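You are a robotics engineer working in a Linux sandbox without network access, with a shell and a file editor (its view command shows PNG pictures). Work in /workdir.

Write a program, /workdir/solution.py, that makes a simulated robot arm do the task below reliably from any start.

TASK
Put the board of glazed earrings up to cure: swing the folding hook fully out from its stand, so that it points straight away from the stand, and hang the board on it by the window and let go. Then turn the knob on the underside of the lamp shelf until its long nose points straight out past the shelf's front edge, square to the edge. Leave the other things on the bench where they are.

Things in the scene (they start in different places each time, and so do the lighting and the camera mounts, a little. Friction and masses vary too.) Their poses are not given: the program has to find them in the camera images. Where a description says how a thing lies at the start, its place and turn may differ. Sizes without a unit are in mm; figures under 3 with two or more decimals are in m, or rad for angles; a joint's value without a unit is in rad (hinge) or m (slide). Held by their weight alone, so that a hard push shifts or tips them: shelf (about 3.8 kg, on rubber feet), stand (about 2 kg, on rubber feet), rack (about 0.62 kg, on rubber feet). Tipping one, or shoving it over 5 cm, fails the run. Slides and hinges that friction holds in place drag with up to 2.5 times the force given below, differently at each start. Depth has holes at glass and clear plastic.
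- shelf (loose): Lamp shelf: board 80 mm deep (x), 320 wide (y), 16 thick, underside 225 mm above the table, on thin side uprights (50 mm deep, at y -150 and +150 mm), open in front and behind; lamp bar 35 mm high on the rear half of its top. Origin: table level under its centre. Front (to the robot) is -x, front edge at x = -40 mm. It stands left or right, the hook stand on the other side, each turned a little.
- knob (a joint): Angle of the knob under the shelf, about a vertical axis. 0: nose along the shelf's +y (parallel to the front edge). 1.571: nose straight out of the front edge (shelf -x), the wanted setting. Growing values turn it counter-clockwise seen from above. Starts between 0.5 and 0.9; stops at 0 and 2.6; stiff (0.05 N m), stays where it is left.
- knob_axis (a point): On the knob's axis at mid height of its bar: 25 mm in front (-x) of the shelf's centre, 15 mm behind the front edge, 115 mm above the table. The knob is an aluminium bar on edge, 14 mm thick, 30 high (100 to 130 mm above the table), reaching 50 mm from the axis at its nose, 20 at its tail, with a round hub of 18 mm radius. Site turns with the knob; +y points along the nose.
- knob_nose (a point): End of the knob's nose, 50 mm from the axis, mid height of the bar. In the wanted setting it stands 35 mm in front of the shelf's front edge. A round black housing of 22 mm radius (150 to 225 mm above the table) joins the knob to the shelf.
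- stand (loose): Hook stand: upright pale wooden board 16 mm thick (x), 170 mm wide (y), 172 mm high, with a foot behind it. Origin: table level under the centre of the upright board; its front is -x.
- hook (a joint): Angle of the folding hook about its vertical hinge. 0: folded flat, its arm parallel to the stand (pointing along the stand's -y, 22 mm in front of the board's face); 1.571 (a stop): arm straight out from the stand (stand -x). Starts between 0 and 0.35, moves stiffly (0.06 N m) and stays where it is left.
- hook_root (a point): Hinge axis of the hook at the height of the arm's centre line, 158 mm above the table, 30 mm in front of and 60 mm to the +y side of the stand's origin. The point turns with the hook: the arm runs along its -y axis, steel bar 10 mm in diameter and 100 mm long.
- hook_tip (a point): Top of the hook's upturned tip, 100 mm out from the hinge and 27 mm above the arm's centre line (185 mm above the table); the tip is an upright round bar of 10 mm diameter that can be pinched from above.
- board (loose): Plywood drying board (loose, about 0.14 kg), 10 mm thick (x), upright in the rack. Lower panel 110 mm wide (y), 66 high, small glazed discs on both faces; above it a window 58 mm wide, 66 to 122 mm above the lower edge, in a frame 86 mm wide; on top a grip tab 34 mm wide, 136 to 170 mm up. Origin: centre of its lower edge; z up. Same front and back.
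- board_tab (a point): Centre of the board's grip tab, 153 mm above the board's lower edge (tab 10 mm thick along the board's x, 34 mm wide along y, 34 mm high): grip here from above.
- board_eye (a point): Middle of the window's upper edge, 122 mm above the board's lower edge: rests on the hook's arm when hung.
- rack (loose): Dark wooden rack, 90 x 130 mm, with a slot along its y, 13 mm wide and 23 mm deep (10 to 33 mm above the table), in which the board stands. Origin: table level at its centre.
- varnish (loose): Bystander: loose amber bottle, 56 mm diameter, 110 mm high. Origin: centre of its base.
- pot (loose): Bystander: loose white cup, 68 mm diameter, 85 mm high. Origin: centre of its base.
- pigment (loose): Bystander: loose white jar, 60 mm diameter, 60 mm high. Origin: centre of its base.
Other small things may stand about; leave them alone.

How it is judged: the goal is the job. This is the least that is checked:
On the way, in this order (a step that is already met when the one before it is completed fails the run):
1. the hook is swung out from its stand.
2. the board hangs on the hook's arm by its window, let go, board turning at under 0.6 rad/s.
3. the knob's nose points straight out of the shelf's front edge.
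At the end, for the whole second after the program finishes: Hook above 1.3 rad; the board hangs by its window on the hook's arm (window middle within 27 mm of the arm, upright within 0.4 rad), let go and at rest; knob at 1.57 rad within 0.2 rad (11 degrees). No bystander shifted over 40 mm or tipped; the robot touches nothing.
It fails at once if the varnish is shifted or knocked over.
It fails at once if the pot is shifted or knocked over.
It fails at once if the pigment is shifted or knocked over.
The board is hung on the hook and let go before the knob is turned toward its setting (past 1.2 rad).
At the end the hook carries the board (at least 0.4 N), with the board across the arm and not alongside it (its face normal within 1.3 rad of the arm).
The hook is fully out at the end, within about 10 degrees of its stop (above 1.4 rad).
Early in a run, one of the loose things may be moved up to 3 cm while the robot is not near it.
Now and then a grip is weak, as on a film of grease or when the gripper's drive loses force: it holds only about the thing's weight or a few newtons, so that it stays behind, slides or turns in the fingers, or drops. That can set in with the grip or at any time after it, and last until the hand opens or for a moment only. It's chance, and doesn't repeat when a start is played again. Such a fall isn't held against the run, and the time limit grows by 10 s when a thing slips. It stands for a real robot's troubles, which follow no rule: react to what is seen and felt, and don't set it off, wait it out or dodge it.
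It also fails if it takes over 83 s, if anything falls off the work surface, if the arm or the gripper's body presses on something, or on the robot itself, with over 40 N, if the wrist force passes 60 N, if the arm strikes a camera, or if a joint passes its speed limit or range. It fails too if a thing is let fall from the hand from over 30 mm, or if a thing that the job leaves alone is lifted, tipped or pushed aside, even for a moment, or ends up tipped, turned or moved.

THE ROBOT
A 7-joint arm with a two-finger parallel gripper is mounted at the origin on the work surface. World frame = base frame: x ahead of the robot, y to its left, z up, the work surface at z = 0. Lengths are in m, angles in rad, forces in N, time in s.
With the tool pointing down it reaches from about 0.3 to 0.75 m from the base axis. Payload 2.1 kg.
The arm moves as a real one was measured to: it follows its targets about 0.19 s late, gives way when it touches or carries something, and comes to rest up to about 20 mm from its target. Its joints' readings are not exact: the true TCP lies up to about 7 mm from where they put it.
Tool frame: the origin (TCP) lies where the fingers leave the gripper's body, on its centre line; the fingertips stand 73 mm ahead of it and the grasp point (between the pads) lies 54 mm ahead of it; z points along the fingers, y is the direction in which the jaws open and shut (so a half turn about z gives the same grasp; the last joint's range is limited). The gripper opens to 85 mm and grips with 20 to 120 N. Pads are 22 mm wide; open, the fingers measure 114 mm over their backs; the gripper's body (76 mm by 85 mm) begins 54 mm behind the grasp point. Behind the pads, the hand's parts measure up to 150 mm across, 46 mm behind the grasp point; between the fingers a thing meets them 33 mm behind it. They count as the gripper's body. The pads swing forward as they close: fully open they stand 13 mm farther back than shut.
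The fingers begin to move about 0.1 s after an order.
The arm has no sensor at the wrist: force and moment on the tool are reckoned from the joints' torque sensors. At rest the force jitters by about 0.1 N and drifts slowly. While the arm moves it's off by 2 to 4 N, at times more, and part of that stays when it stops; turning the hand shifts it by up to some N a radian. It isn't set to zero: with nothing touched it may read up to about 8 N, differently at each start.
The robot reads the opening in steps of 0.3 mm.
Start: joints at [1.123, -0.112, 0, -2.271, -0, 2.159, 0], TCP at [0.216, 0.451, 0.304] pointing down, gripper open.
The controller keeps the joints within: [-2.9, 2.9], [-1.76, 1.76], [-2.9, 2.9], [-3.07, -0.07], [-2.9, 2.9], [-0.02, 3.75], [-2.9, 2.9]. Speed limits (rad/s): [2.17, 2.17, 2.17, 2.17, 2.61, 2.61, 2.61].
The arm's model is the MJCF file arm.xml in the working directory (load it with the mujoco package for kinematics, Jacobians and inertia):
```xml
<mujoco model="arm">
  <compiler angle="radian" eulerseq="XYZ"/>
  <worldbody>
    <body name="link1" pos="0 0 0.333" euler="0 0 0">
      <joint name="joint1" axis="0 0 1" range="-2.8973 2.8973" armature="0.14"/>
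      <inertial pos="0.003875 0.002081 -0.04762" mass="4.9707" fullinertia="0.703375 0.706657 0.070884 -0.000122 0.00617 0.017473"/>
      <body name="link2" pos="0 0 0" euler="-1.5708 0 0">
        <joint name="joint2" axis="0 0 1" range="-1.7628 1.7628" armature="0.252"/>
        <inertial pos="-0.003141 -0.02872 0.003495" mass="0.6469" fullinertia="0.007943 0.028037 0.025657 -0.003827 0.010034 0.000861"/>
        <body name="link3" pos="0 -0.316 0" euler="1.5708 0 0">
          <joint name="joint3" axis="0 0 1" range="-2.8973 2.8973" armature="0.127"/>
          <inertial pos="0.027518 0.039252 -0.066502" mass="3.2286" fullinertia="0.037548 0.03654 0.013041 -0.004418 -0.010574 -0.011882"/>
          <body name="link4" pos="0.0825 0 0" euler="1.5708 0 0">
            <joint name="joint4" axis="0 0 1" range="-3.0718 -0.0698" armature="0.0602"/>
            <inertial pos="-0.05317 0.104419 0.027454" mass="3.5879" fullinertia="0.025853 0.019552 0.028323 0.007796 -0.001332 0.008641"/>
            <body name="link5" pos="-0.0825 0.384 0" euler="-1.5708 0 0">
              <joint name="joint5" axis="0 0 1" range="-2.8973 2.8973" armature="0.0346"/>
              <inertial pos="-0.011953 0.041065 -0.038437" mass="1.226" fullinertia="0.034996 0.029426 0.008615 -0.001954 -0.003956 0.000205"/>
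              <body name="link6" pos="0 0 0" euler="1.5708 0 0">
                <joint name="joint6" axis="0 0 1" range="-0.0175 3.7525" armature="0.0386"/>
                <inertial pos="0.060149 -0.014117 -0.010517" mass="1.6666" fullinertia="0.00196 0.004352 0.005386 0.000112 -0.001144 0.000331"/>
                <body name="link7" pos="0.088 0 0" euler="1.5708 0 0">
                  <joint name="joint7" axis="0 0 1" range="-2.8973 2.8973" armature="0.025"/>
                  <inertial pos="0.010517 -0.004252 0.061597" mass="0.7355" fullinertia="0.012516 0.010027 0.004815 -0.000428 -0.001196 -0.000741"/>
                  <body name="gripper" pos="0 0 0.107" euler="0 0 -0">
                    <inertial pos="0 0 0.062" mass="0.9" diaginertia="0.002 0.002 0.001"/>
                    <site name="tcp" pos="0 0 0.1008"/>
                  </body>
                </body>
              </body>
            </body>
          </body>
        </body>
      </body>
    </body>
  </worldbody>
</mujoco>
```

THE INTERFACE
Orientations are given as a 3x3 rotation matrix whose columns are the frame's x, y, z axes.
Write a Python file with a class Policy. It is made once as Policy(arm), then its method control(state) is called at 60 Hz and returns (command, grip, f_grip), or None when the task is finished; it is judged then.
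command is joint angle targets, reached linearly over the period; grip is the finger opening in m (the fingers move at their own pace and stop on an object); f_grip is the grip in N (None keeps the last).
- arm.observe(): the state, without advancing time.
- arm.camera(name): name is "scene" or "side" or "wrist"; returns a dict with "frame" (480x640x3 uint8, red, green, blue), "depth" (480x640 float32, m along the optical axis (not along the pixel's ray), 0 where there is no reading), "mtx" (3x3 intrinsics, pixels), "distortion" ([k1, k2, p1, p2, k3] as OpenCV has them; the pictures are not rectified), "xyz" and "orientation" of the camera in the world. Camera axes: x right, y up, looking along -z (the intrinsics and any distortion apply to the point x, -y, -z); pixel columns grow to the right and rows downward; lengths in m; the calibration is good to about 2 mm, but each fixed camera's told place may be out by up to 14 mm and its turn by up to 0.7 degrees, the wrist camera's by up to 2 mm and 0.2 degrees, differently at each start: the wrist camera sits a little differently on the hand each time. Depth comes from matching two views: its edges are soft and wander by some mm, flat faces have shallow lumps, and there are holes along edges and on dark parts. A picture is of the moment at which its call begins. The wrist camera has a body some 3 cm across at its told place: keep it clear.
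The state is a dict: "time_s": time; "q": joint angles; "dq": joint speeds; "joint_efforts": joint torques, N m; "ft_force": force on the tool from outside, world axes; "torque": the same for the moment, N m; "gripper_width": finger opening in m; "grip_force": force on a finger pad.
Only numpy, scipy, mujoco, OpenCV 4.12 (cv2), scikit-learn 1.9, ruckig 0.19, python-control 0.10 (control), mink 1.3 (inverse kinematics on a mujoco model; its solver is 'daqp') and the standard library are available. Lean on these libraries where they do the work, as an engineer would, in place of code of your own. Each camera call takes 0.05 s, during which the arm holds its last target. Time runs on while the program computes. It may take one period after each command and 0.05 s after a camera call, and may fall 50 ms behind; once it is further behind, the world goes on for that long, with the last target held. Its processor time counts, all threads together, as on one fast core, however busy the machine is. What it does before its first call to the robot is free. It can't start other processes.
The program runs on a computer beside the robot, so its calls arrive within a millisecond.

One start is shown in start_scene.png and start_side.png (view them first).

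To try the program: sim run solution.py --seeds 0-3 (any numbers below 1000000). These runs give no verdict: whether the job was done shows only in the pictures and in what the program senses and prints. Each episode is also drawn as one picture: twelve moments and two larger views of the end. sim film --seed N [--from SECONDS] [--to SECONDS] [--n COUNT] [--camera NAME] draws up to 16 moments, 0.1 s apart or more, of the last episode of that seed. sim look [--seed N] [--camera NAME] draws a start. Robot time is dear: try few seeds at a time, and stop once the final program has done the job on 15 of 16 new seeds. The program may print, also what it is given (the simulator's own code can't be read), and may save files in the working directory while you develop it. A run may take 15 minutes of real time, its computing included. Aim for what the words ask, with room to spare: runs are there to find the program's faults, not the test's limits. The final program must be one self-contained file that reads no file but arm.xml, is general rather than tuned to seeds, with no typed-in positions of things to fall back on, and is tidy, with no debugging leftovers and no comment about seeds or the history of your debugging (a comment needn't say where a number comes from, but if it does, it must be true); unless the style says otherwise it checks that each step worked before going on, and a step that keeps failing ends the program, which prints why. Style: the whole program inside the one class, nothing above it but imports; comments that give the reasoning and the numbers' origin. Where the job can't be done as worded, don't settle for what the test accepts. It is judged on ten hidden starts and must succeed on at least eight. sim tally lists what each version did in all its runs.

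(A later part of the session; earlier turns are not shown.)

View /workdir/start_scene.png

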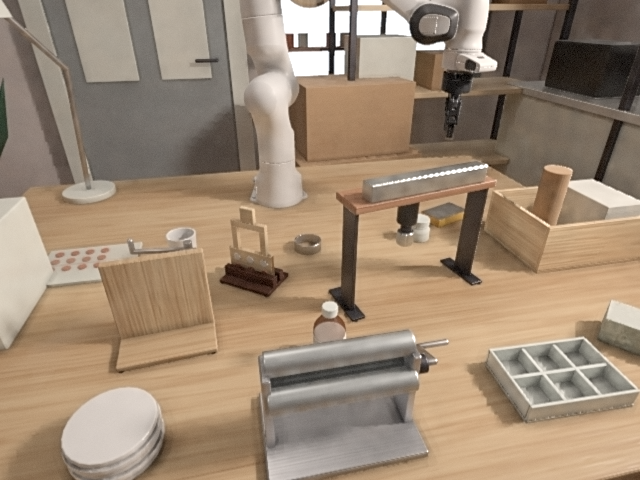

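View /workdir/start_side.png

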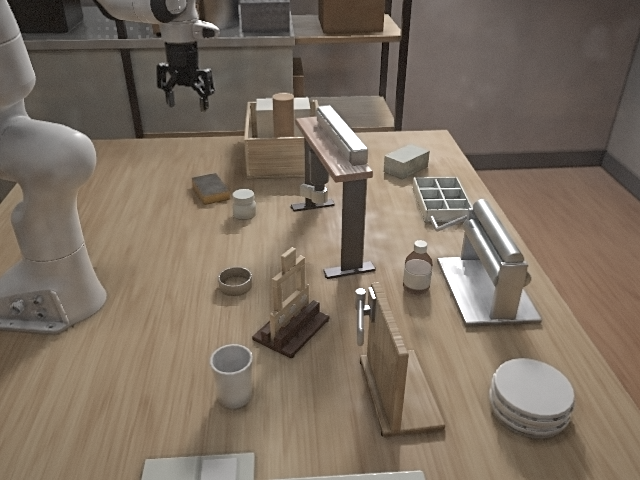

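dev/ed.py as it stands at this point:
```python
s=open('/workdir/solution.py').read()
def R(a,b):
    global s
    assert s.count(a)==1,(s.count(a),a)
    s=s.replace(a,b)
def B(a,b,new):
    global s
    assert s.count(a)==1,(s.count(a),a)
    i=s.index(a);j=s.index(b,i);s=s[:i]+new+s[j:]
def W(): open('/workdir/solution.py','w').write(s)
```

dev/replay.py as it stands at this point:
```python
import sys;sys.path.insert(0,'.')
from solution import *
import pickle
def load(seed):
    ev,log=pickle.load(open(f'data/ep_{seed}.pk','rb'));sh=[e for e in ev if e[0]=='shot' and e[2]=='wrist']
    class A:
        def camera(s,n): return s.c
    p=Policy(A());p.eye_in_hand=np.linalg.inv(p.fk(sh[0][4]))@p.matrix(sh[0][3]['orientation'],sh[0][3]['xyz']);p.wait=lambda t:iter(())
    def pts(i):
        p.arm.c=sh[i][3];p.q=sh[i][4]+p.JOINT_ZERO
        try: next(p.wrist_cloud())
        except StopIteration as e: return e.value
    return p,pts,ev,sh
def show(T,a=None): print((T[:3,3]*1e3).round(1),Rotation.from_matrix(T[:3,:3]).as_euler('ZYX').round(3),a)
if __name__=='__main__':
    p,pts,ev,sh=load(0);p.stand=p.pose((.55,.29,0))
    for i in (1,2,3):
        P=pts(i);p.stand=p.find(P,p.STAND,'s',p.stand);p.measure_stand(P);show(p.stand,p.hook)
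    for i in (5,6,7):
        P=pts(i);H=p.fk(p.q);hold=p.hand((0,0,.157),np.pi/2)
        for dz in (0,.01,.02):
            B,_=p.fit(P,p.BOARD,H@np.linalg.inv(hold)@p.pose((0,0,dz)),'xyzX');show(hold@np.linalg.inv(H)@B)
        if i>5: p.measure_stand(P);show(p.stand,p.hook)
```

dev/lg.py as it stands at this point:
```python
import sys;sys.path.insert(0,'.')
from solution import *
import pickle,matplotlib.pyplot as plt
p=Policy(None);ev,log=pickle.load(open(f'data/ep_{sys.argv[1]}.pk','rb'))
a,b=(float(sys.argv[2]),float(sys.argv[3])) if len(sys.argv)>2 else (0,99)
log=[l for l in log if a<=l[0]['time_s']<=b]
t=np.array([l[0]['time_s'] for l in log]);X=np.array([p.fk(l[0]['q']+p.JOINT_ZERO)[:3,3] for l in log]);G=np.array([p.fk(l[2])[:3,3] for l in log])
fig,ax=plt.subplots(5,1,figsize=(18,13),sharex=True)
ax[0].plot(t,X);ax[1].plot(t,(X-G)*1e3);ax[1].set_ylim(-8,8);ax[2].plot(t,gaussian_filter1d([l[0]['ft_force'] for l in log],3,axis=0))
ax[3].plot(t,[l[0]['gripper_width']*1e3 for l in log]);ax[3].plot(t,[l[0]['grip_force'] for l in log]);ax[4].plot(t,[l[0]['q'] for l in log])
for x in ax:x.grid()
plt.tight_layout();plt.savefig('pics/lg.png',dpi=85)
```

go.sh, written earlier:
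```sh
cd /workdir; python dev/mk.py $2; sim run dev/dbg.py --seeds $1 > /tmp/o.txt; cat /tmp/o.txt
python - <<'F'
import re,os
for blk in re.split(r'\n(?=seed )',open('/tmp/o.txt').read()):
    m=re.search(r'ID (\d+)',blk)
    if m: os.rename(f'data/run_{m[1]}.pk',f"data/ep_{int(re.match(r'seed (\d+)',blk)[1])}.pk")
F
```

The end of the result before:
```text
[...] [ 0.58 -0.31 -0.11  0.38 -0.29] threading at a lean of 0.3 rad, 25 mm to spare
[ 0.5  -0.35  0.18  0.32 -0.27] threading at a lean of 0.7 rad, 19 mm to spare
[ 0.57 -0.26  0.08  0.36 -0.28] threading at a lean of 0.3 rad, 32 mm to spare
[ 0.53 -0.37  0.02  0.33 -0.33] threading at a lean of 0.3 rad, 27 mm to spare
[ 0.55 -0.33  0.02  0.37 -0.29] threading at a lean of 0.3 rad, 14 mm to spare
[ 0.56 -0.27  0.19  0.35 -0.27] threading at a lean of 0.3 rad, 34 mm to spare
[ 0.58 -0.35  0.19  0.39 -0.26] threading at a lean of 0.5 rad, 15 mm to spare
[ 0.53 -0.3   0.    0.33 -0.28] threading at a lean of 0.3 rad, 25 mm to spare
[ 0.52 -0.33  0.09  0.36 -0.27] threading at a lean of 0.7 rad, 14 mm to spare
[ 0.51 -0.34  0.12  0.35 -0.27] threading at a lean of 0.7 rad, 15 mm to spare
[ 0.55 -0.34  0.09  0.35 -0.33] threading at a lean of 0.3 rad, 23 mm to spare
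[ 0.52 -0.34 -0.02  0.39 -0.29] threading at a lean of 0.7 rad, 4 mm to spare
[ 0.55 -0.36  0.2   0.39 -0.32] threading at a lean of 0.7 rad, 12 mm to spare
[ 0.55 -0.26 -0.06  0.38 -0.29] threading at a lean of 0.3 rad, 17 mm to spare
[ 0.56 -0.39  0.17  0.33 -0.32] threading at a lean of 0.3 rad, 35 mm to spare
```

```bash
cd /workdir; cat > dev/e13.py <<'E'
from ed import *
R("yield from self.travel(way[0], way[0][2, 3], 0.35, then=way[1:])","yield from self.travel(way[0], 0.21 + np.linalg.norm(self.held[:3, 3]), 0.35, then=way[1:])")
W()
E
python dev/e13.py; cat > dev/t_cap.py <<'E'
from replay import *
g=np.random.default_rng(0)
for sd in (1,2,4,5,6,7,8,9,10,11):
    p,pts,ev,sh=load(sd);o=[]
    for name,k in(('SHELF',0),('STAND',1)):
        e=[e for e in ev if e[0]=='fit' and e[2]==name][k];i=[j for j,s in enumerate(sh) if s[1]==e[1]][0];P=pts(i);T,a=e[3];bad=0;worst=0
        for t in np.linspace(0,6.28,12,endpoint=False):
            r=.045 if name=='SHELF' else .031
            G=T@p.pose((r*np.cos(t),r*np.sin(t),0),g.uniform(-.1,.1))
            try:
                if name=='SHELF':
                    p.shelf=G;p.move=lambda *a:iter(());pts(i)
                    try: next(p.inspect_shelf())
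                    except StopIteration as s: b=s.value;F=p.shelf
                else: p.stand=G;p.measure_stand(P);F,b=p.stand,p.hook
                err=np.linalg.norm((F-T)[:3,3]);bad+=err>.003 or abs(a-b)>.1;worst=max(worst,err)
            except p.Setback: bad+=100
        o.append((name,bad,round(worst*1e3,1)))
    print(sd,o)
E
OMP_NUM_THREADS=1 python dev/t_cap.py
cat > dev/lean.txt <<'E'

_P=Policy
class Policy(_P):
    def threading(s,lean): return super().threading(0.7)
E
bash dev/go.sh 18,20 dev/lean.txt | grep -v "^ID\|SHELF"; python dev/lg.py 18 16 32
```

View /workdir/pics/lg.png

```text
1 [('SHELF', np.int64(0), np.float64(1.0)), ('STAND', np.int64(0), np.float64(0.7))]
2 [('SHELF', np.int64(0), np.float64(1.0)), ('STAND', np.int64(0), np.float64(1.1))]
4 [('SHELF', np.int64(0), np.float64(0.0)), ('STAND', np.int64(0), np.float64(0.0))]
5 [('SHELF', np.int64(0), np.float64(0.0)), ('STAND', np.int64(0), np.float64(0.0))]
6 [('SHELF', np.int64(0), np.float64(0.0)), ('STAND', np.int64(0), np.float64(0.0))]
7 [('SHELF', np.int64(0), np.float64(0.0)), ('STAND', np.int64(0), np.float64(0.0))]
8 [('SHELF', np.int64(0), np.float64(0.0)), ('STAND', np.int64(0), np.float64(0.0))]
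9 [('SHELF', np.int64(12), np.float64(0.0)), ('STAND', np.int64(0), np.float64(0.0))]
10 [('SHELF', np.int64(12), np.float64(0.0)), ('STAND', np.int64(0), np.float64(0.0))]
11 [('SHELF', np.int64(0), np.float64(0.0)), ('STAND', np.int64(0), np.float64(0.0))]
seed 18: ran (41.41 s, 0.66 s of it while the program computed)
  peaks (forces smoothed over 0.04 s; joint_speed as a share of its limit): {'wrist_N': 4.73, 'joint_speed': 0.6}
  printed:
          3.1 STAND xyzZa [ 5.701e+02 -3.136e+02  3.000e-01] [0.033 0.    0.   ] 0.221 moved [0.  5.5 0.1] cov 0.79
          4.1 STAND xyzZa [ 5.705e+02 -3.140e+02  2.000e-01] [0.031 0.    0.   ] 0.22 moved [-0.1  4.8  0. ] cov 0.69
          5.2 STAND xyzZa [ 5.705e+02 -3.142e+02  2.000e-01] [0.029 0.    0.   ] 0.227 moved [0.  4.  0.3] cov 0.71
          11.4 STAND xyzZa [ 5.701e+02 -3.123e+02  4.000e-01] [0.016 0.    0.   ] 1.553 moved [0.  0.3 0.1] cov 0.87
     11.4 s  hook out at 1.55 rad
          13.2 BOARD xyzYZ [506.7  40.8  10.3] [ 0.111  0.001 -0.   ] None moved [-0.1 -0.   0.3] cov 1.0
     20.2 s  threading at a lean of 0.0 rad, 45 mm to spare
          20.3 STAND xyzZa [ 565.4 -314.4   -2.2] [0.019 0.    0.   ] 1.577 moved [ 0.  -0.1  0.2] cov 0.88
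          21.9 STAND xyzZa [ 565.6 -314.1   -1.4] [0.019 0.    0.   ] 1.565 moved [ 0.1 -0.4  0.4] cov 0.87
          29.3 BOARD xyzXYZ [ 480.5 -254.4   41.5] [0.024 0.003 0.011] None moved [1.2 1.6 0.9] cov 1.0
          29.3 STAND xyzZa [ 5.696e+02 -3.116e+02  2.000e-01] [0.02 0.   0.  ] 1.554 moved [ 0.1 -0.2  0.1] cov 0.72
     29.3 s  board hangs, hook at 1.55 rad
     39.9 s  knob at 1.56 rad
     39.9 s  done
    ID 1799224611544627519
seed 20: ran (43.71 s, 0.82 s of it while the program computed)
  peaks (forces smoothed over 0.04 s; joint_speed as a share of its limit): {'wrist_N': 7.28, 'joint_speed': 0.6}
  printed:
          3.2 STAND xyzZa [ 578.5 -388.    -0.6] [0.197 0.    0.   ] 0.117 moved [-0.   1.5  0.1] cov 0.81
          4.3 STAND xyzZa [ 5.785e+02 -3.880e+02 -4.000e-01] [0.198 0.    0.   ] 0.122 moved [-0.1  5.9  0. ] cov 0.64
          5.5 STAND xyzZa [ 5.782e+02 -3.882e+02 -5.000e-01] [0.195 0.    0.   ] 0.122 moved [ 0.   3.5 -0.1] cov 0.72
          11.8 STAND xyzZa [ 578.3 -387.1   -0.6] [0.188 0.    0.   ] 1.57 moved [ 0.1  0.5 -0. ] cov 0.87
     11.8 s  hook out at 1.57 rad
          13.8 BOARD xyzYZ [594.1 -39.4   8.9] [-0.241  0.     0.   ] None moved [-0.1 -0.1 -1.1] cov 1.0
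     21.2 s  threading at a lean of 0.0 rad, 41 mm to spare
          21.4 STAND xyzZa [ 579.1 -391.6   -1. ] [0.186 0.    0.   ] 1.581 moved [ 0.1 -0.2  0.3] cov 0.72
          22.9 STAND xyzZa [ 5.787e+02 -3.908e+02 -3.000e-01] [0.188 0.    0.   ] 1.581 moved [ 0.  -0.   0.5] cov 0.82
          30.6 BOARD xyzXYZ [ 484.1 -343.5   40.3] [0.179 0.001 0.007] None moved [ 0.9  3.7 -1.5] cov 1.0
          30.6 STAND xyzZa [ 577.9 -386.4   -0.7] [0.19 0.   0.  ] 1.554 moved [-0.   0.  -0.2] cov 0.71
     30.6 s  board hangs, hook at 1.55 rad
     42.2 s  knob at 1.61 rad
     42.2 s  done
    ID 1799224611679000849
seed 18 drawn, picture: /workdir/pics/film_62_18.png
seed 20 drawn, picture: /workdir/pics/film_62_20.png
2 run
```

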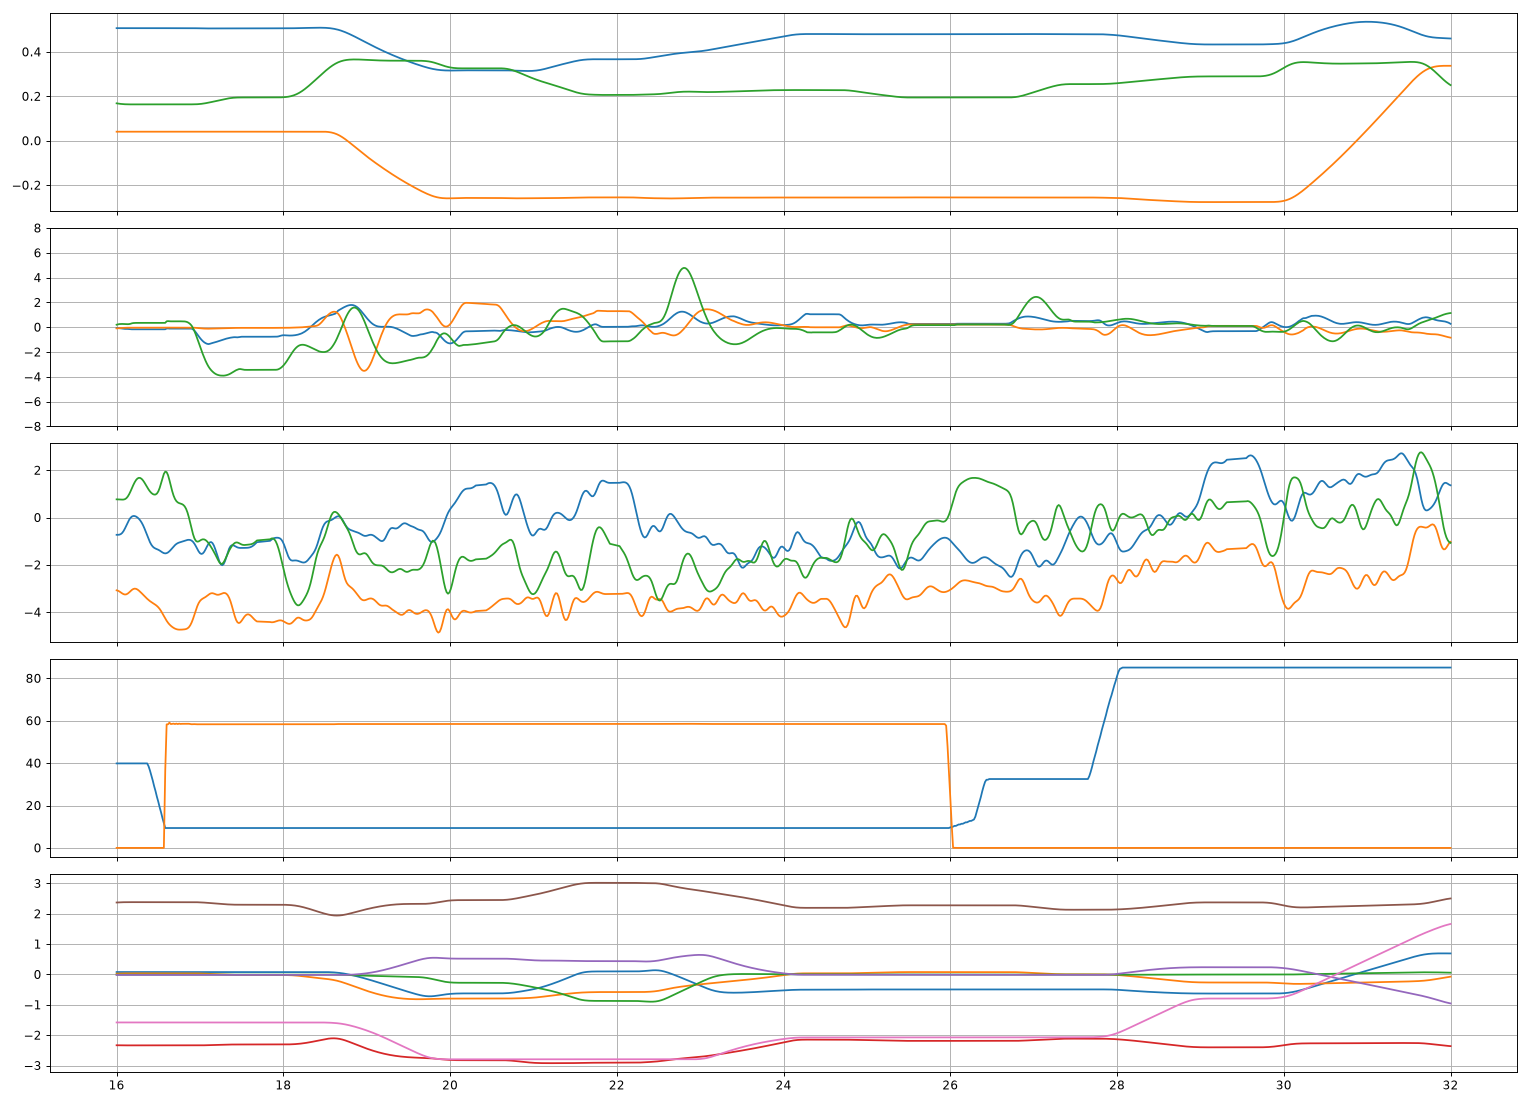

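```bash
cd /workdir; cat > dev/e14.py <<'E'
from ed import *
R('''        return knob - (x[top].mean() / y[top].mean() if top.sum() > 10 else 0.0)
''','''        if abs(knob - self.OUT) < 0.3 and top.sum() > 10:
            knob -= x[top].mean() / y[top].mean()
        return knob
''')
R('''            spin = 0.0 if self.hook < 0.7 else np.pi / 2
''','''            folded = self.hook < 0.7
            spin = 0.0 if folded else np.pi / 2
''')
R("unless a hanging board is in the way.","if they do not hide the stand then.")
R('''            if not self.unracked:
                self.measure_stand''','''            if folded:
                self.measure_stand''')
W()
E
python dev/e14.py; cat > dev/hook.txt <<'E'

_P=Policy
class Policy(_P):
    n=0
    def swing_hook(s):
        s.n+=1
        if s.n==1:
            s.OUT=1.0 if s.stand[1,3]>0 else 1.3
            yield from super().swing_hook()
            s.OUT=1.571
            if s.stand[1,3]>0: raise s.Setback('forced')
        else: yield from super().swing_hook()
E
bash dev/go.sh 19,21 dev/hook.txt | grep -v "^ID\|SHELF"
```

```text
seed 19: ran (46.77 s, 0.78 s of it while the program computed)
  peaks (forces smoothed over 0.04 s; joint_speed as a share of its limit): {'wrist_N': 5.35, 'joint_speed': 0.55}
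  printed:
          3.0 STAND xyzZa [ 6.346e+02 -3.019e+02 -6.000e-01] [0.015 0.    0.   ] 0.227 moved [-0.   4.9  0.2] cov 0.81
          4.1 STAND xyzZa [ 6.539e+02 -2.908e+02 -4.000e-01] [0.015 0.    0.   ] 0.229 moved [-0.1  4.4  0. ] cov 0.74
          5.4 STAND xyzZa [ 6.539e+02 -2.909e+02 -6.000e-01] [0.011 0.    0.   ] 0.227 moved [-0.   5.6 -0. ] cov 0.72
          11.0 STAND xyzZa [ 6.535e+02 -2.894e+02 -3.000e-01] [0.015 0.    0.   ] 1.301 moved [0.  1.4 0. ] cov 0.88
     11.0 s  hook out at 1.30 rad
          12.8 BOARD xyzYZ [550.7  27.8   9.7] [-0.096  0.004  0.   ] None moved [-0.3 -0.4 -0.3] cov 1.0
     19.5 s  threading at a lean of 0.0 rad, 45 mm to spare
          19.6 STAND xyzZa [ 6.525e+02 -2.900e+02 -3.000e-01] [0.01 0.   0.  ] 1.292 moved [ 0.   0.7 -0. ] cov 0.85
          21.1 STAND xyzZa [ 652.1 -290.4   -0.7] [0.014 0.    0.   ] 1.312 moved [0.  0.3 2.2] cov 0.81
          28.1 BOARD xyzXYZ [ 567.9 -245.4   40.6] [0.268 0.002 0.009] None moved [-0.3  0.4 -0.7] cov 1.0
          28.1 STAND xyzZa [ 6.532e+02 -2.902e+02 -6.000e-01] [0.013 0.    0.   ] 1.31 moved [-0. -1.  0.] cov 0.66
     28.1 s  board hangs, hook at 1.31 rad
          29.2 STAND xyzZa [ 6.535e+02 -2.894e+02 -2.000e-01] [0.016 0.    0.   ] 1.302 moved [ 0.  -0.9  0.1] cov 0.81
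          30.3 STAND xyzZa [ 653.  -289.4   -0.9] [0.014 0.    0.   ] 1.304 moved [0.  0.2 0.5] cov 0.56
          34.8 STAND xyzZa [ 6.533e+02 -2.886e+02 -4.000e-01] [0.008 0.    0.   ] 1.557 moved [ 0.  -0.6  0.1] cov 0.85
     34.8 s  hook out at 1.56 rad
     45.3 s  knob at 1.58 rad
     45.3 s  done
    ID 1799224672192106720
seed 21: ran (46.8 s, 1.02 s of it while the program computed)
  peaks (forces smoothed over 0.04 s; joint_speed as a share of its limit): {'wrist_N': 8.17, 'joint_speed': 0.54}
  printed:
          2.1 STAND xyzZa [576.5 316.6   0. ] [-0.149  0.     0.   ] 0.331 moved [ 0.   4.7 -0.1] cov 0.74
          3.2 STAND xyzZa [5.926e+02 2.900e+02 2.000e-01] [-0.153  0.     0.   ] 0.333 moved [0.  3.6 0.1] cov 0.73
          4.7 STAND xyzZa [ 5.926e+02  2.894e+02 -1.000e-01] [-0.153  0.     0.   ] 0.335 moved [-0.   1.   0.3] cov 0.72
          9.3 STAND xyzZa [5.924e+02 2.913e+02 1.000e-01] [-0.154  0.     0.   ] 0.999 moved [-0.   0.6  0.2] cov 0.86
      9.3 s  hook out at 1.00 rad
      9.3 s  swing the hook out: forced
          10.2 STAND xyzZa [5.924e+02 2.917e+02 1.000e-01] [-0.156  0.     0.   ] 0.993 moved [-0.   3.8  0.2] cov 0.86
          11.5 STAND xyzZa [591.  289.9   0. ] [-0.157  0.     0.   ] 0.998 moved [-0.   0.5  0.1] cov 0.79
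          16.5 STAND xyzZa [5.923e+02 2.919e+02 2.000e-01] [-0.159  0.     0.   ] 1.552 moved [0.1 0.  0.2] cov 0.87
     16.5 s  hook out at 1.55 rad
          18.9 BOARD xyzYZ [506.5 -43.3  10.7] [0.511 0.006 0.   ] None moved [-0.5  0.1  0.7] cov 1.0
     26.2 s  threading at a lean of 0.0 rad, 39 mm to spare
          26.3 STAND xyzZa [5.944e+02 2.888e+02 5.000e-01] [-0.159  0.     0.   ] 1.59 moved [0.1 0.2 0.1] cov 0.85
          27.8 STAND xyzZa [594.1 288.7   0. ] [-0.162  0.     0.   ] 1.572 moved [ 0.1 -0.   0.4] cov 0.83
          34.6 BOARD xyzXYZ [518.2 364.1  41. ] [-0.165  0.003 -0.   ] None moved [-2.   2.1 -1. ] cov 1.0
          34.6 STAND xyzZa [591.9 291.1  -0. ] [-0.159  0.     0.   ] 1.57 moved [-0.  -0.2  0.1] cov 0.71
     34.6 s  board hangs, hook at 1.57 rad
     45.3 s  knob at 1.60 rad
     45.3 s  done
    ID 1799224672241566744
seed 19 drawn, picture: /workdir/pics/film_64_19.png
seed 21 drawn, picture: /workdir/pics/film_64_21.png
2 run
```

```bash
cd /workdir; awk 'length>120{print FILENAME": "FNR}' solution.py; python -m pyflakes solution.py 2>&1 | head; sed -n 90,480p solution.py
```

```text
    FORK = 0.046                # jaw opening at the knob: the slanting nose takes 27 mm

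    def __init__(self, arm):
        self.arm = arm
        self.model = mujoco.MjModel.from_xml_path("arm.xml")
        self.data = mujoco.MjData(self.model)
        self.config = mink.Configuration(self.model)
        self.reach_task = mink.FrameTask("tcp", "site", 1.0, 0.3)
        # To begin with, the spare freedom keeps joint 3 near zero: elbow up.
        self.posture_task = mink.PostureTask(self.model, [0, 0, 0.01, 0, 0, 0, 0])
        self.posture_task.set_target(np.zeros(7))
        # Folded right up, the elbow presses the forearm on the shoulder: stop it at -2.92.
        self.model.jnt_range[3, 0] = -3.0
        self.limits = [mink.ConfigurationLimit(self.model, min_distance_from_limits=0.08)]
        self.rays = {}
        self.eye = None             # where the latest wrist picture was taken from
        self.trim = np.zeros(7)     # integral of the tracking error
        self.soft = False           # in contact: leave errors to the arm's spring
        self.trail = None           # joint path of a move that ran into something
        self.board = None
        self.held = None            # the board's pose in the hand, while it is there
        self.by_faces = True        # the jaws are on the tab's faces, not its edges
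        self.unracked = False       # the board is no longer in its rack
        self.at_shelf = False
        self.grip, self.force = self.OPEN, 20.0
        self.job = self.run()

    def control(self, state):
        self.state = state
        self.q = state["q"] + self.JOINT_ZERO
        try:
            next(self.job)
        except StopIteration:
            return None
        return self.command, self.grip, self.force

    def say(self, text):
        print(f"{self.state['time_s']:5.1f} s  {text}")

    # ======================================================================
    # The job
    # ======================================================================
    def run(self):
        self.goal = self.q.copy()
        self.command = self.state["q"].copy()
        steps = [("find the things", self.survey), ("swing the hook out", self.swing_hook),
                 ("hang the board", self.hang_board), ("keep the hook out", self.keep_hook_out),
                 ("turn the knob", self.turn_knob)]
        for name, step in steps:
            for _ in range(5):
                try:
                    yield from step()
                    break
                except self.Setback as why:
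                    self.say(f"{name}: {why}")
                    with suppress(self.Setback):
                        yield from self.back_off()
            else:
                self.say(f"giving up: could not {name}")
                return
        self.say("done")

    def back_off(self):
        """Retrace a move that ran into something; an empty hand then draws clear."""
        trail, self.trail = self.trail, None
        if self.held is None and self.grip == 0:
            self.goal = self.q.copy()
            yield from self.fingers(self.state["gripper_width"] + 0.025)
        elif trail is not None:
            yield from self.follow(trail[::-1], np.arange(len(trail)) / self.RATE, self.SLOW, guard=False)
        hand = self.fk(self.goal)
        if self.held is None and hand[2, 3] < 0.24:
            yield from self.move([hand @ self.pose((0, 0, -0.05))], 0.15, guard=False)

    def survey(self):
        """Rough poses from the fixed cameras: the tallest thing first."""
        yield
        told = self.arm.camera("wrist")
        self.eye_in_hand = (np.linalg.inv(self.fk(self.state["q"]))
                            @ self.matrix(told["orientation"], told["xyz"]))
        points = np.vstack([self.fixed_cloud("scene"), self.fixed_cloud("side")])
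        reach = np.hypot(points[:, 0], points[:, 1])
        from_hand = np.linalg.norm(points[:, :2] - self.fk(self.q)[:2, 3], axis=1)
        self.bench = points = points[(points[:, 0] > 0.2) & (from_hand > 0.1) & (points[:, 2] > 0.04)
                                     & (reach < 0.9)]
        points = points[np.hypot(points[:, 0], points[:, 1]) < 0.82]
        self.shelf = self.find(points, self.SHELF, "shelf")
        points = points[self.distance(self.SHELF, self.shelf, points, self.OUT) > 0.03]
        self.stand, self.hook = self.find(points, self.STAND, "stand"), 0.0
        points = points[self.distance(self.STAND, self.stand, points, self.hook) > 0.03]
        # The shelf can hide the board; the wrist camera then looks for it later.
        with suppress(self.Setback):
            self.board = self.find(points, self.BOARD, "board")
            self.bench = self.bench[self.distance(self.BOARD, self.board, self.bench) > 0.03]

    # ---- Hook --------------------------------------------------------------
    def swing_hook(self):
        yield from self.inspect_stand()
        if self.hook < self.OUT - 0.08:
            # Near the stand there is no room for a finger behind the tip, so the
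            # jaws close along the arm; further out they close across it.
            folded = self.hook < 0.7
            spin = 0.0 if folded else np.pi / 2

            def pinch(angle):
                # The fingertips, 19 mm past the grasp point, stay 6 mm over the arm.
                return (self.joint_frame(self.STAND, self.stand, angle)
                        @ self.hand((0, -self.TIP_REACH, 0.188), spin))

            # The stand may be moved meanwhile: look again from above the tip, and
            # once more with the fingers around it, if they do not hide the stand then.
            yield from self.move([self.raised(pinch(self.hook), 0.045)], 0.3)
            self.grip = 0.036
            self.measure_stand((yield from self.wrist_cloud()))
            aim = pinch(self.hook)
            yield from self.move([self.raised(aim, 0.04), aim], self.SLOW)
            if folded:
                self.measure_stand((yield from self.wrist_cloud()))
            if np.linalg.norm((pinch(self.hook) - aim)[:3, 3]) > 0.005:
                raise self.Setback("the stand has moved")
            width = yield from self.fingers(0.0, 20)
            if not 0.006 < width < 0.014:
                raise self.Setback("missed the hook's tip")
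            # Aim 3 mm past the stop: the hinge's drag holds the yielding arm back.
            arc = np.linspace(self.hook, self.OUT + 0.03, 24)[1:]
            yield from self.move([pinch(a) for a in arc], 0.07, soft=True)
            yield from self.fingers(0.032)
            yield from self.move([self.raised(pinch(self.OUT), 0.05)], 0.15)
            yield from self.inspect_stand()
        if self.hook < self.OUT - 0.08:
            raise self.Setback(f"the hook stands at {self.hook:.2f} rad")
        self.say(f"hook out at {self.hook:.2f} rad")

    def inspect_stand(self):
        self.grip = self.OPEN
        yield from self.travel(self.view(self.stand, (-0.065, 0.02, 0.15), 0.15, 0.28))
        self.around_hook = points = yield from self.wrist_cloud()
        self.stand = self.find(points, self.STAND, "stand", self.stand)
        self.measure_stand(points)

    def measure_stand(self, points):
        self.stand, self.hook = self.fit_jointed(points, self.STAND, self.stand, "hook")

    # ---- Board -------------------------------------------------------------
    def hang_board(self):
        if self.held is None and not self.unracked:
            yield from self.pick_from_rack()
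        elif self.held is None:
            yield from self.pick_up_fallen()
        if self.held is not None:
            yield from self.thread()
        yield from self.check_hanging()

    def keep_hook_out(self):
        """A falling board can knock the hook back."""
        if self.hook < self.OUT - 0.1:
            yield from self.swing_hook()

    def pick_from_rack(self):
        self.grip = self.OPEN
        if self.board is None:
            between = self.pose((self.stand + self.shelf)[:3, 3] / 2)
            yield from self.travel(self.view(between, (-0.06, 0, 0.12), 0.15, 0.42))
            self.board = self.find(self.loose((yield from self.wrist_cloud())), self.BOARD, "board")
        yield from self.travel(self.view(self.board, (0, 0, 0.12), 0.2, 0.32))
        points = self.loose((yield from self.wrist_cloud()))
        try:
            rough = self.find(points, self.BOARD, "board", self.board)
        except self.Setback:
            self.unracked = True
            raise
        self.board = racked = self.fit(points[points[:, 2] > 0.04], self.BOARD, rough, "xyzYZ")[0]
        self.around_hook = self.around_hook[self.distance(self.BOARD, racked, self.around_hook) > 0.02]

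        # The jaws close on the tab's faces, so the camera lies to one side. On the
        # shelf's side it leaves joint 7 more range at the hook, if there is room.
        side = np.sign(self.stand[1, 3] - self.shelf[1, 3])
        for spin in (side * np.pi / 2, -side * np.pi / 2):
            hold = self.face_hold(spin)
            camera = (racked @ hold @ self.eye_in_hand)[None, :3, 3]
            if self.distance(self.SHELF, self.shelf, camera)[0] > 0.07:
                break
        self.grip = 0.04
        yield from self.travel(self.raised(racked @ hold, 0.06))
        yield from self.take(hold, by_faces=True)
        # 35 mm clears the 23 mm slot. If the board slides or the pads go slack on
        # the way, it can still be put back and gripped afresh.
        try:
            yield from self.move([self.raised(racked @ hold, 0.035)], self.SLOW, soft=True)
            yield from self.measure_hold()
        except self.Slip:
            self.board, self.unracked = racked, False
            raise
        if np.linalg.norm((hold @ self.held)[:3, 3]) > 0.005 or self.state["grip_force"] < 20:
            yield from self.move([racked @ np.linalg.inv(self.held)], 0.06, soft=True)
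            self.board, self.held = racked, None
            raise self.Setback("the grip is weak")

    def face_hold(self, spin):
        """Hand on the tab's faces, its fingertips 12 mm above the window."""
        return self.hand((0, 0, 0.153), spin)

    def edge_hold(self, slant):
        """Hand on the tab's edges, slanting in over the board's -x face. The pads'
        lowest corners stop 1.5 mm short of the far face, which may be on the table."""
        # The more it slants, the higher up the tab it grips, to pass over the hook's tip.
        tips = (0.0035 - 0.011 * np.cos(slant), 0, 0.140 + 0.018 * np.sin(slant) ** 2)
        return self.hand(tips, 0.0, slant) @ self.pose((0, 0, -0.019))

    def take(self, hold, by_faces):
        yield from self.move([self.board @ hold], self.SLOW)
        # The narrow edges need the harder grip, to carry the board's moment, and
        # they sink some mm into the pads.
        least, most, force = (0.006, 0.014, 60) if by_faces else (0.024, 0.038, 80)
        width = yield from self.fingers(0.0, force)
        if not least < width < most:
            raise self.Setback("missed the board's tab")
        self.held, self.by_faces = np.linalg.inv(hold), by_faces

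    def pick_up_fallen(self):
        """Find the board wherever it has come to rest and take it by the tab."""
        self.grip = self.OPEN
        spot = self.pose((self.board @ (0, 0, 0.085, 1))[:3] * (1, 1, 0))
        # A standing board shows no face from its own plane, so try several sides.
        for heading, tilt in ((0.0, 0.15), (0.9, 0.3), (-0.9, 0.3)):
            with suppress(self.Setback):
                yield from self.travel(self.view(spot @ self.pose(yaw=heading), (0, 0, 0.05), tilt, 0.52))
                wide = yield from self.wrist_cloud()
                rough = self.find_fallen(self.loose(wide), spot, 0.33)
                centre = self.pose((rough @ (0, 0, 0.085, 1))[:3] * (1, 1, 0), heading)
                yield from self.travel(self.view(centre, (0, 0, 0.06), tilt, 0.41))
                close = yield from self.wrist_cloud()
                self.board = self.find_fallen(self.loose(close), centre, 0.13)
                break
        else:
            raise self.Setback("cannot see the board")
        if self.hanging():
            return
        self.say(f"the board is {np.degrees(np.arccos(self.board[2, 2])):.0f} degrees from upright")
        # The fixed cameras' rougher points only fill in beyond what was just seen.
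        beyond = self.bench[np.linalg.norm(self.bench[:, :2] - centre[:2, 3], axis=1) > 0.17]
        things = self.thin(np.vstack([wide, close, beyond]), 0.005)
        things = things[(things[:, 2] > 0.006) & (self.distance(self.BOARD, self.board, things) > 0.008)]
        holds = [(self.face_hold(np.pi / 2), True)] + [(self.edge_hold(s), False) for s in np.arange(0, 1.6, 0.155)]
        holds += [(self.pose(yaw=np.pi) @ hold, by_faces) for hold, by_faces in holds]
        # Best is the hold that keeps the hand nearest upright, both here and at the hook.
        holds.sort(key=lambda h: round(max((self.board @ h[0])[2, 2], h[0][2, 2]), 2))
        for hold, by_faces in holds:
            grasp = self.board @ hold
            short = grasp @ self.pose((0, 0, -0.04))
            opening = 0.036 if by_faces else 0.054
            fingers = [(0, side * (500 * opening + 7), -5, 11, 7, 22, 0, 0) for side in (1, -1)]
            hand = dict(body=self.HAND["body"] + fingers)
            way = [self.raised(short, h) for h in (0.2, 0.15, 0.1, 0.05, 0)] + [grasp]
            # Tilted past 60 degrees, the wrist would come down on the table.
            if grasp[2, 2] > -0.5 or self.clearance(hand, way, things) < 0.003:
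                continue
            with suppress(self.OutOfReach):
                self.grip = opening
                yield from self.reconfigure([self.raised(short, 0.05), short, grasp, self.raised(grasp, 0.2)])
                yield from self.move([short], 0.15)
                yield from self.take(hold, by_faces)
                yield from self.move([self.raised(grasp, 0.03)], 0.06, soft=True)
                yield from self.move([self.raised(grasp, 0.2)], 0.25)
                yield from self.measure_hold()
                return
        raise self.Setback("no way to get hold of the fallen board")

    def measure_hold(self):
        """See how the board sits in the jaws; it can only slide in their plane."""
        points = yield from self.wrist_cloud(steep=40 if self.by_faces else 10)
        self.check_grip()
        hand = self.fk(self.q)
        seen, free = points, "xzY"
        if self.by_faces:
            # The camera sees the board edge-on: keep a strip down the middle of that edge.
            local = self.apply(np.linalg.inv(hand), points)
            seen, free = points[(abs(local[:, 1]) < 0.0025) & (local[:, 2] < 0.16)], "yzX"
        if len(seen):
            fits = [self.fit(seen, self.BOARD, hand @ self.held @ self.pose((0, 0, -slid)), free)[0]
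                    for slid in (0.0, 0.012, 0.024)]
            hits = [np.sum(self.distance(self.BOARD, f, seen, eye=self.eye) < 0.0015) for f in fits]
            self.held = np.linalg.inv(hand) @ fits[np.argmax(hits)]
        return points

    def check_grip(self):
        if self.held is not None and self.state["gripper_width"] < 0.005:
            self.board, self.held, self.unracked = self.fk(self.q) @ self.held, None, True
            raise self.Slip("the board slipped out")

    def on_hook(self, reach, height, lean=0.0):
        """Board pose with the window's sill this far out along the hook and this
        high, its top leaning away from the stand."""
        hook = self.joint_frame(self.STAND, self.stand, self.hook) @ self.pose(yaw=np.pi / 2)
        return hook @ self.pose((-reach, 0, height), pitch=-lean) @ self.pose((0, 0, -self.SILL))

    def hang_reach(self):
        """Mid arm, where the opened fingers clear both tip and knuckle. A hand that
        holds the edges may lie level, and then its palm needs more room at the tip."""
        return 0.055 if self.by_faces else 0.068

    def hung(self):
        """Where the board is let go: the window's top 1 mm over the arm, not pressing on it."""
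        return self.on_hook(self.hang_reach(), self.ARM_Z + 0.006 - (self.EYE - self.SILL))

    def threading(self, lean):
        """Board poses: above the entry, the entry outside the tip, and on to mid arm.

        The sill passes 11 mm under the arm, which leaves the window's top 13 mm
        over the tip. A leaning board slides in along its own plane and is then
        righted about its lower edge, which so stays high until it is well inside.
        """
        height = 0.142
        entry = self.TIP_REACH + (0.034 - 0.022 * lean) / np.cos(lean) - 0.016 * np.tan(lean)
        sills = [(entry + d * np.sin(lean), height + d * np.cos(lean), lean) for d in (0.085, 0.04, 0.02, 0)]
        sills += [(self.hang_reach() + self.SILL * np.sin(a), height, a) for a in np.linspace(lean, 0, 6)]
        return [self.on_hook(*sill) for sill in sills]

    def hands(self, boards):
        return [board @ np.linalg.inv(self.held) for board in boards]

    def carry_to_hook(self):
        """Bring the board above the hook. It goes on upright, unless something under
        the hook reaches its path; then it leans. Returns the lean."""
        # The hanging board's lower edge is at 41 mm: anything lower is harmless.
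        points = self.around_hook[self.around_hook[:, 2] > 0.04]
        clutter = points[(points[:, 2] < 0.13) & (self.distance(self.STAND, self.stand, points) > 0.02)]
        stand = points[self.distance(self.STAND, self.stand, points, self.hook) < 0.004]
        options = []
        for held in (self.held, self.held @ self.pose(yaw=np.pi)):
            for lean in (0.0, 0.3, 0.4, 0.5, 0.6, 0.7):
                boards = self.threading(lean)
                boards += [(boards[3] + boards[4]) / 2, self.hung()]
                room = min(self.clearance(self.BOARD, boards, clutter),
                           self.clearance(self.HAND, [b @ np.linalg.inv(held) for b in boards], stand))
                options.append((room, lean, held))
        # 12 mm is room enough; among such ways the sort keeps the simplest first.
        for room, lean, self.held in sorted(options, key=lambda option: -min(option[0], 0.012)):
            if room < 0.002:
                break
            boards = self.threading(lean)
            # Carried with its lower edge at 210 mm, the board passes over the hook's tip.
            way = self.hands([self.raised(boards[0], 0.21 - boards[0][2, 3]), *boards, self.hung()])
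            with suppress(self.OutOfReach):
                if self.unracked:
                    yield from self.reconfigure(way, 0.42)
                else:
                    yield from self.travel(way[0], 0.21 + np.linalg.norm(self.held[:3, 3]), 0.35, then=way[1:])
                self.say(f"threading at a lean of {lean} rad, {min(room, 0.1) * 1000:.0f} mm to spare")
                return lean
        raise self.Setback("no clear way onto the hook")

    def thread(self):
        lean = yield from self.carry_to_hook()
        try:
            # Board and hook are measured anew before each stretch, since the board
            # can slide in the jaws at any time.
            for stretch, speed in ((slice(0, 4), 0.16), (slice(3, None), 0.07)):
                points = yield from self.measure_hold()
                if self.by_faces:
                    board = self.fk(self.q) @ self.held
                    self.measure_stand(points[self.distance(self.BOARD, board, points) > 0.01])
                yield from self.move(self.hands(self.threading(lean)[stretch]), speed)
        except self.Setback:
            # Leave the way it came: lifting straight up could catch the hook.
            if self.held is not None:
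                yield from self.back_off()
                yield from self.move(self.hands(self.threading(lean)[:1]), 0.1, guard=False)
            raise
        # From here the board ends up on the arm even if it slips or meets it early.
        with suppress(self.Setback):
            yield from self.measure_hold()
            yield from self.move(self.hands([self.hung()]), 0.05, lag=0.01)
            yield from self.settle()
        self.board, self.held, self.unracked, self.trail = self.hung(), None, True, None
        yield from self.ease_open()
        yield from self.move([self.fk(self.goal) @ self.pose((0, 0, -0.06))], 0.12)

    def hanging(self):
        """Whether the board, as last seen, hangs across the arm by its window."""
        hook = self.joint_frame(self.STAND, self.stand, self.hook)
        board = np.linalg.inv(hook) @ self.board
        aside, along, height = (board @ (0, 0, self.EYE, 1))[:3]
        return (abs(aside) < 0.024 and 0 < -along < self.TIP_REACH and abs(height - self.ARM_Z - 0.005) < 0.01
                and board[2, 2] > np.cos(0.37) and abs(board[1, 0]) > np.cos(1.0))

    def check_hanging(self):
        self.grip = self.OPEN
        yield from self.travel(self.view(self.stand, (-0.07, 0.04, 0.14), 0.3, 0.3))
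        points = yield from self.wrist_cloud()
        points = points[points[:, 2] > 0.03]
```

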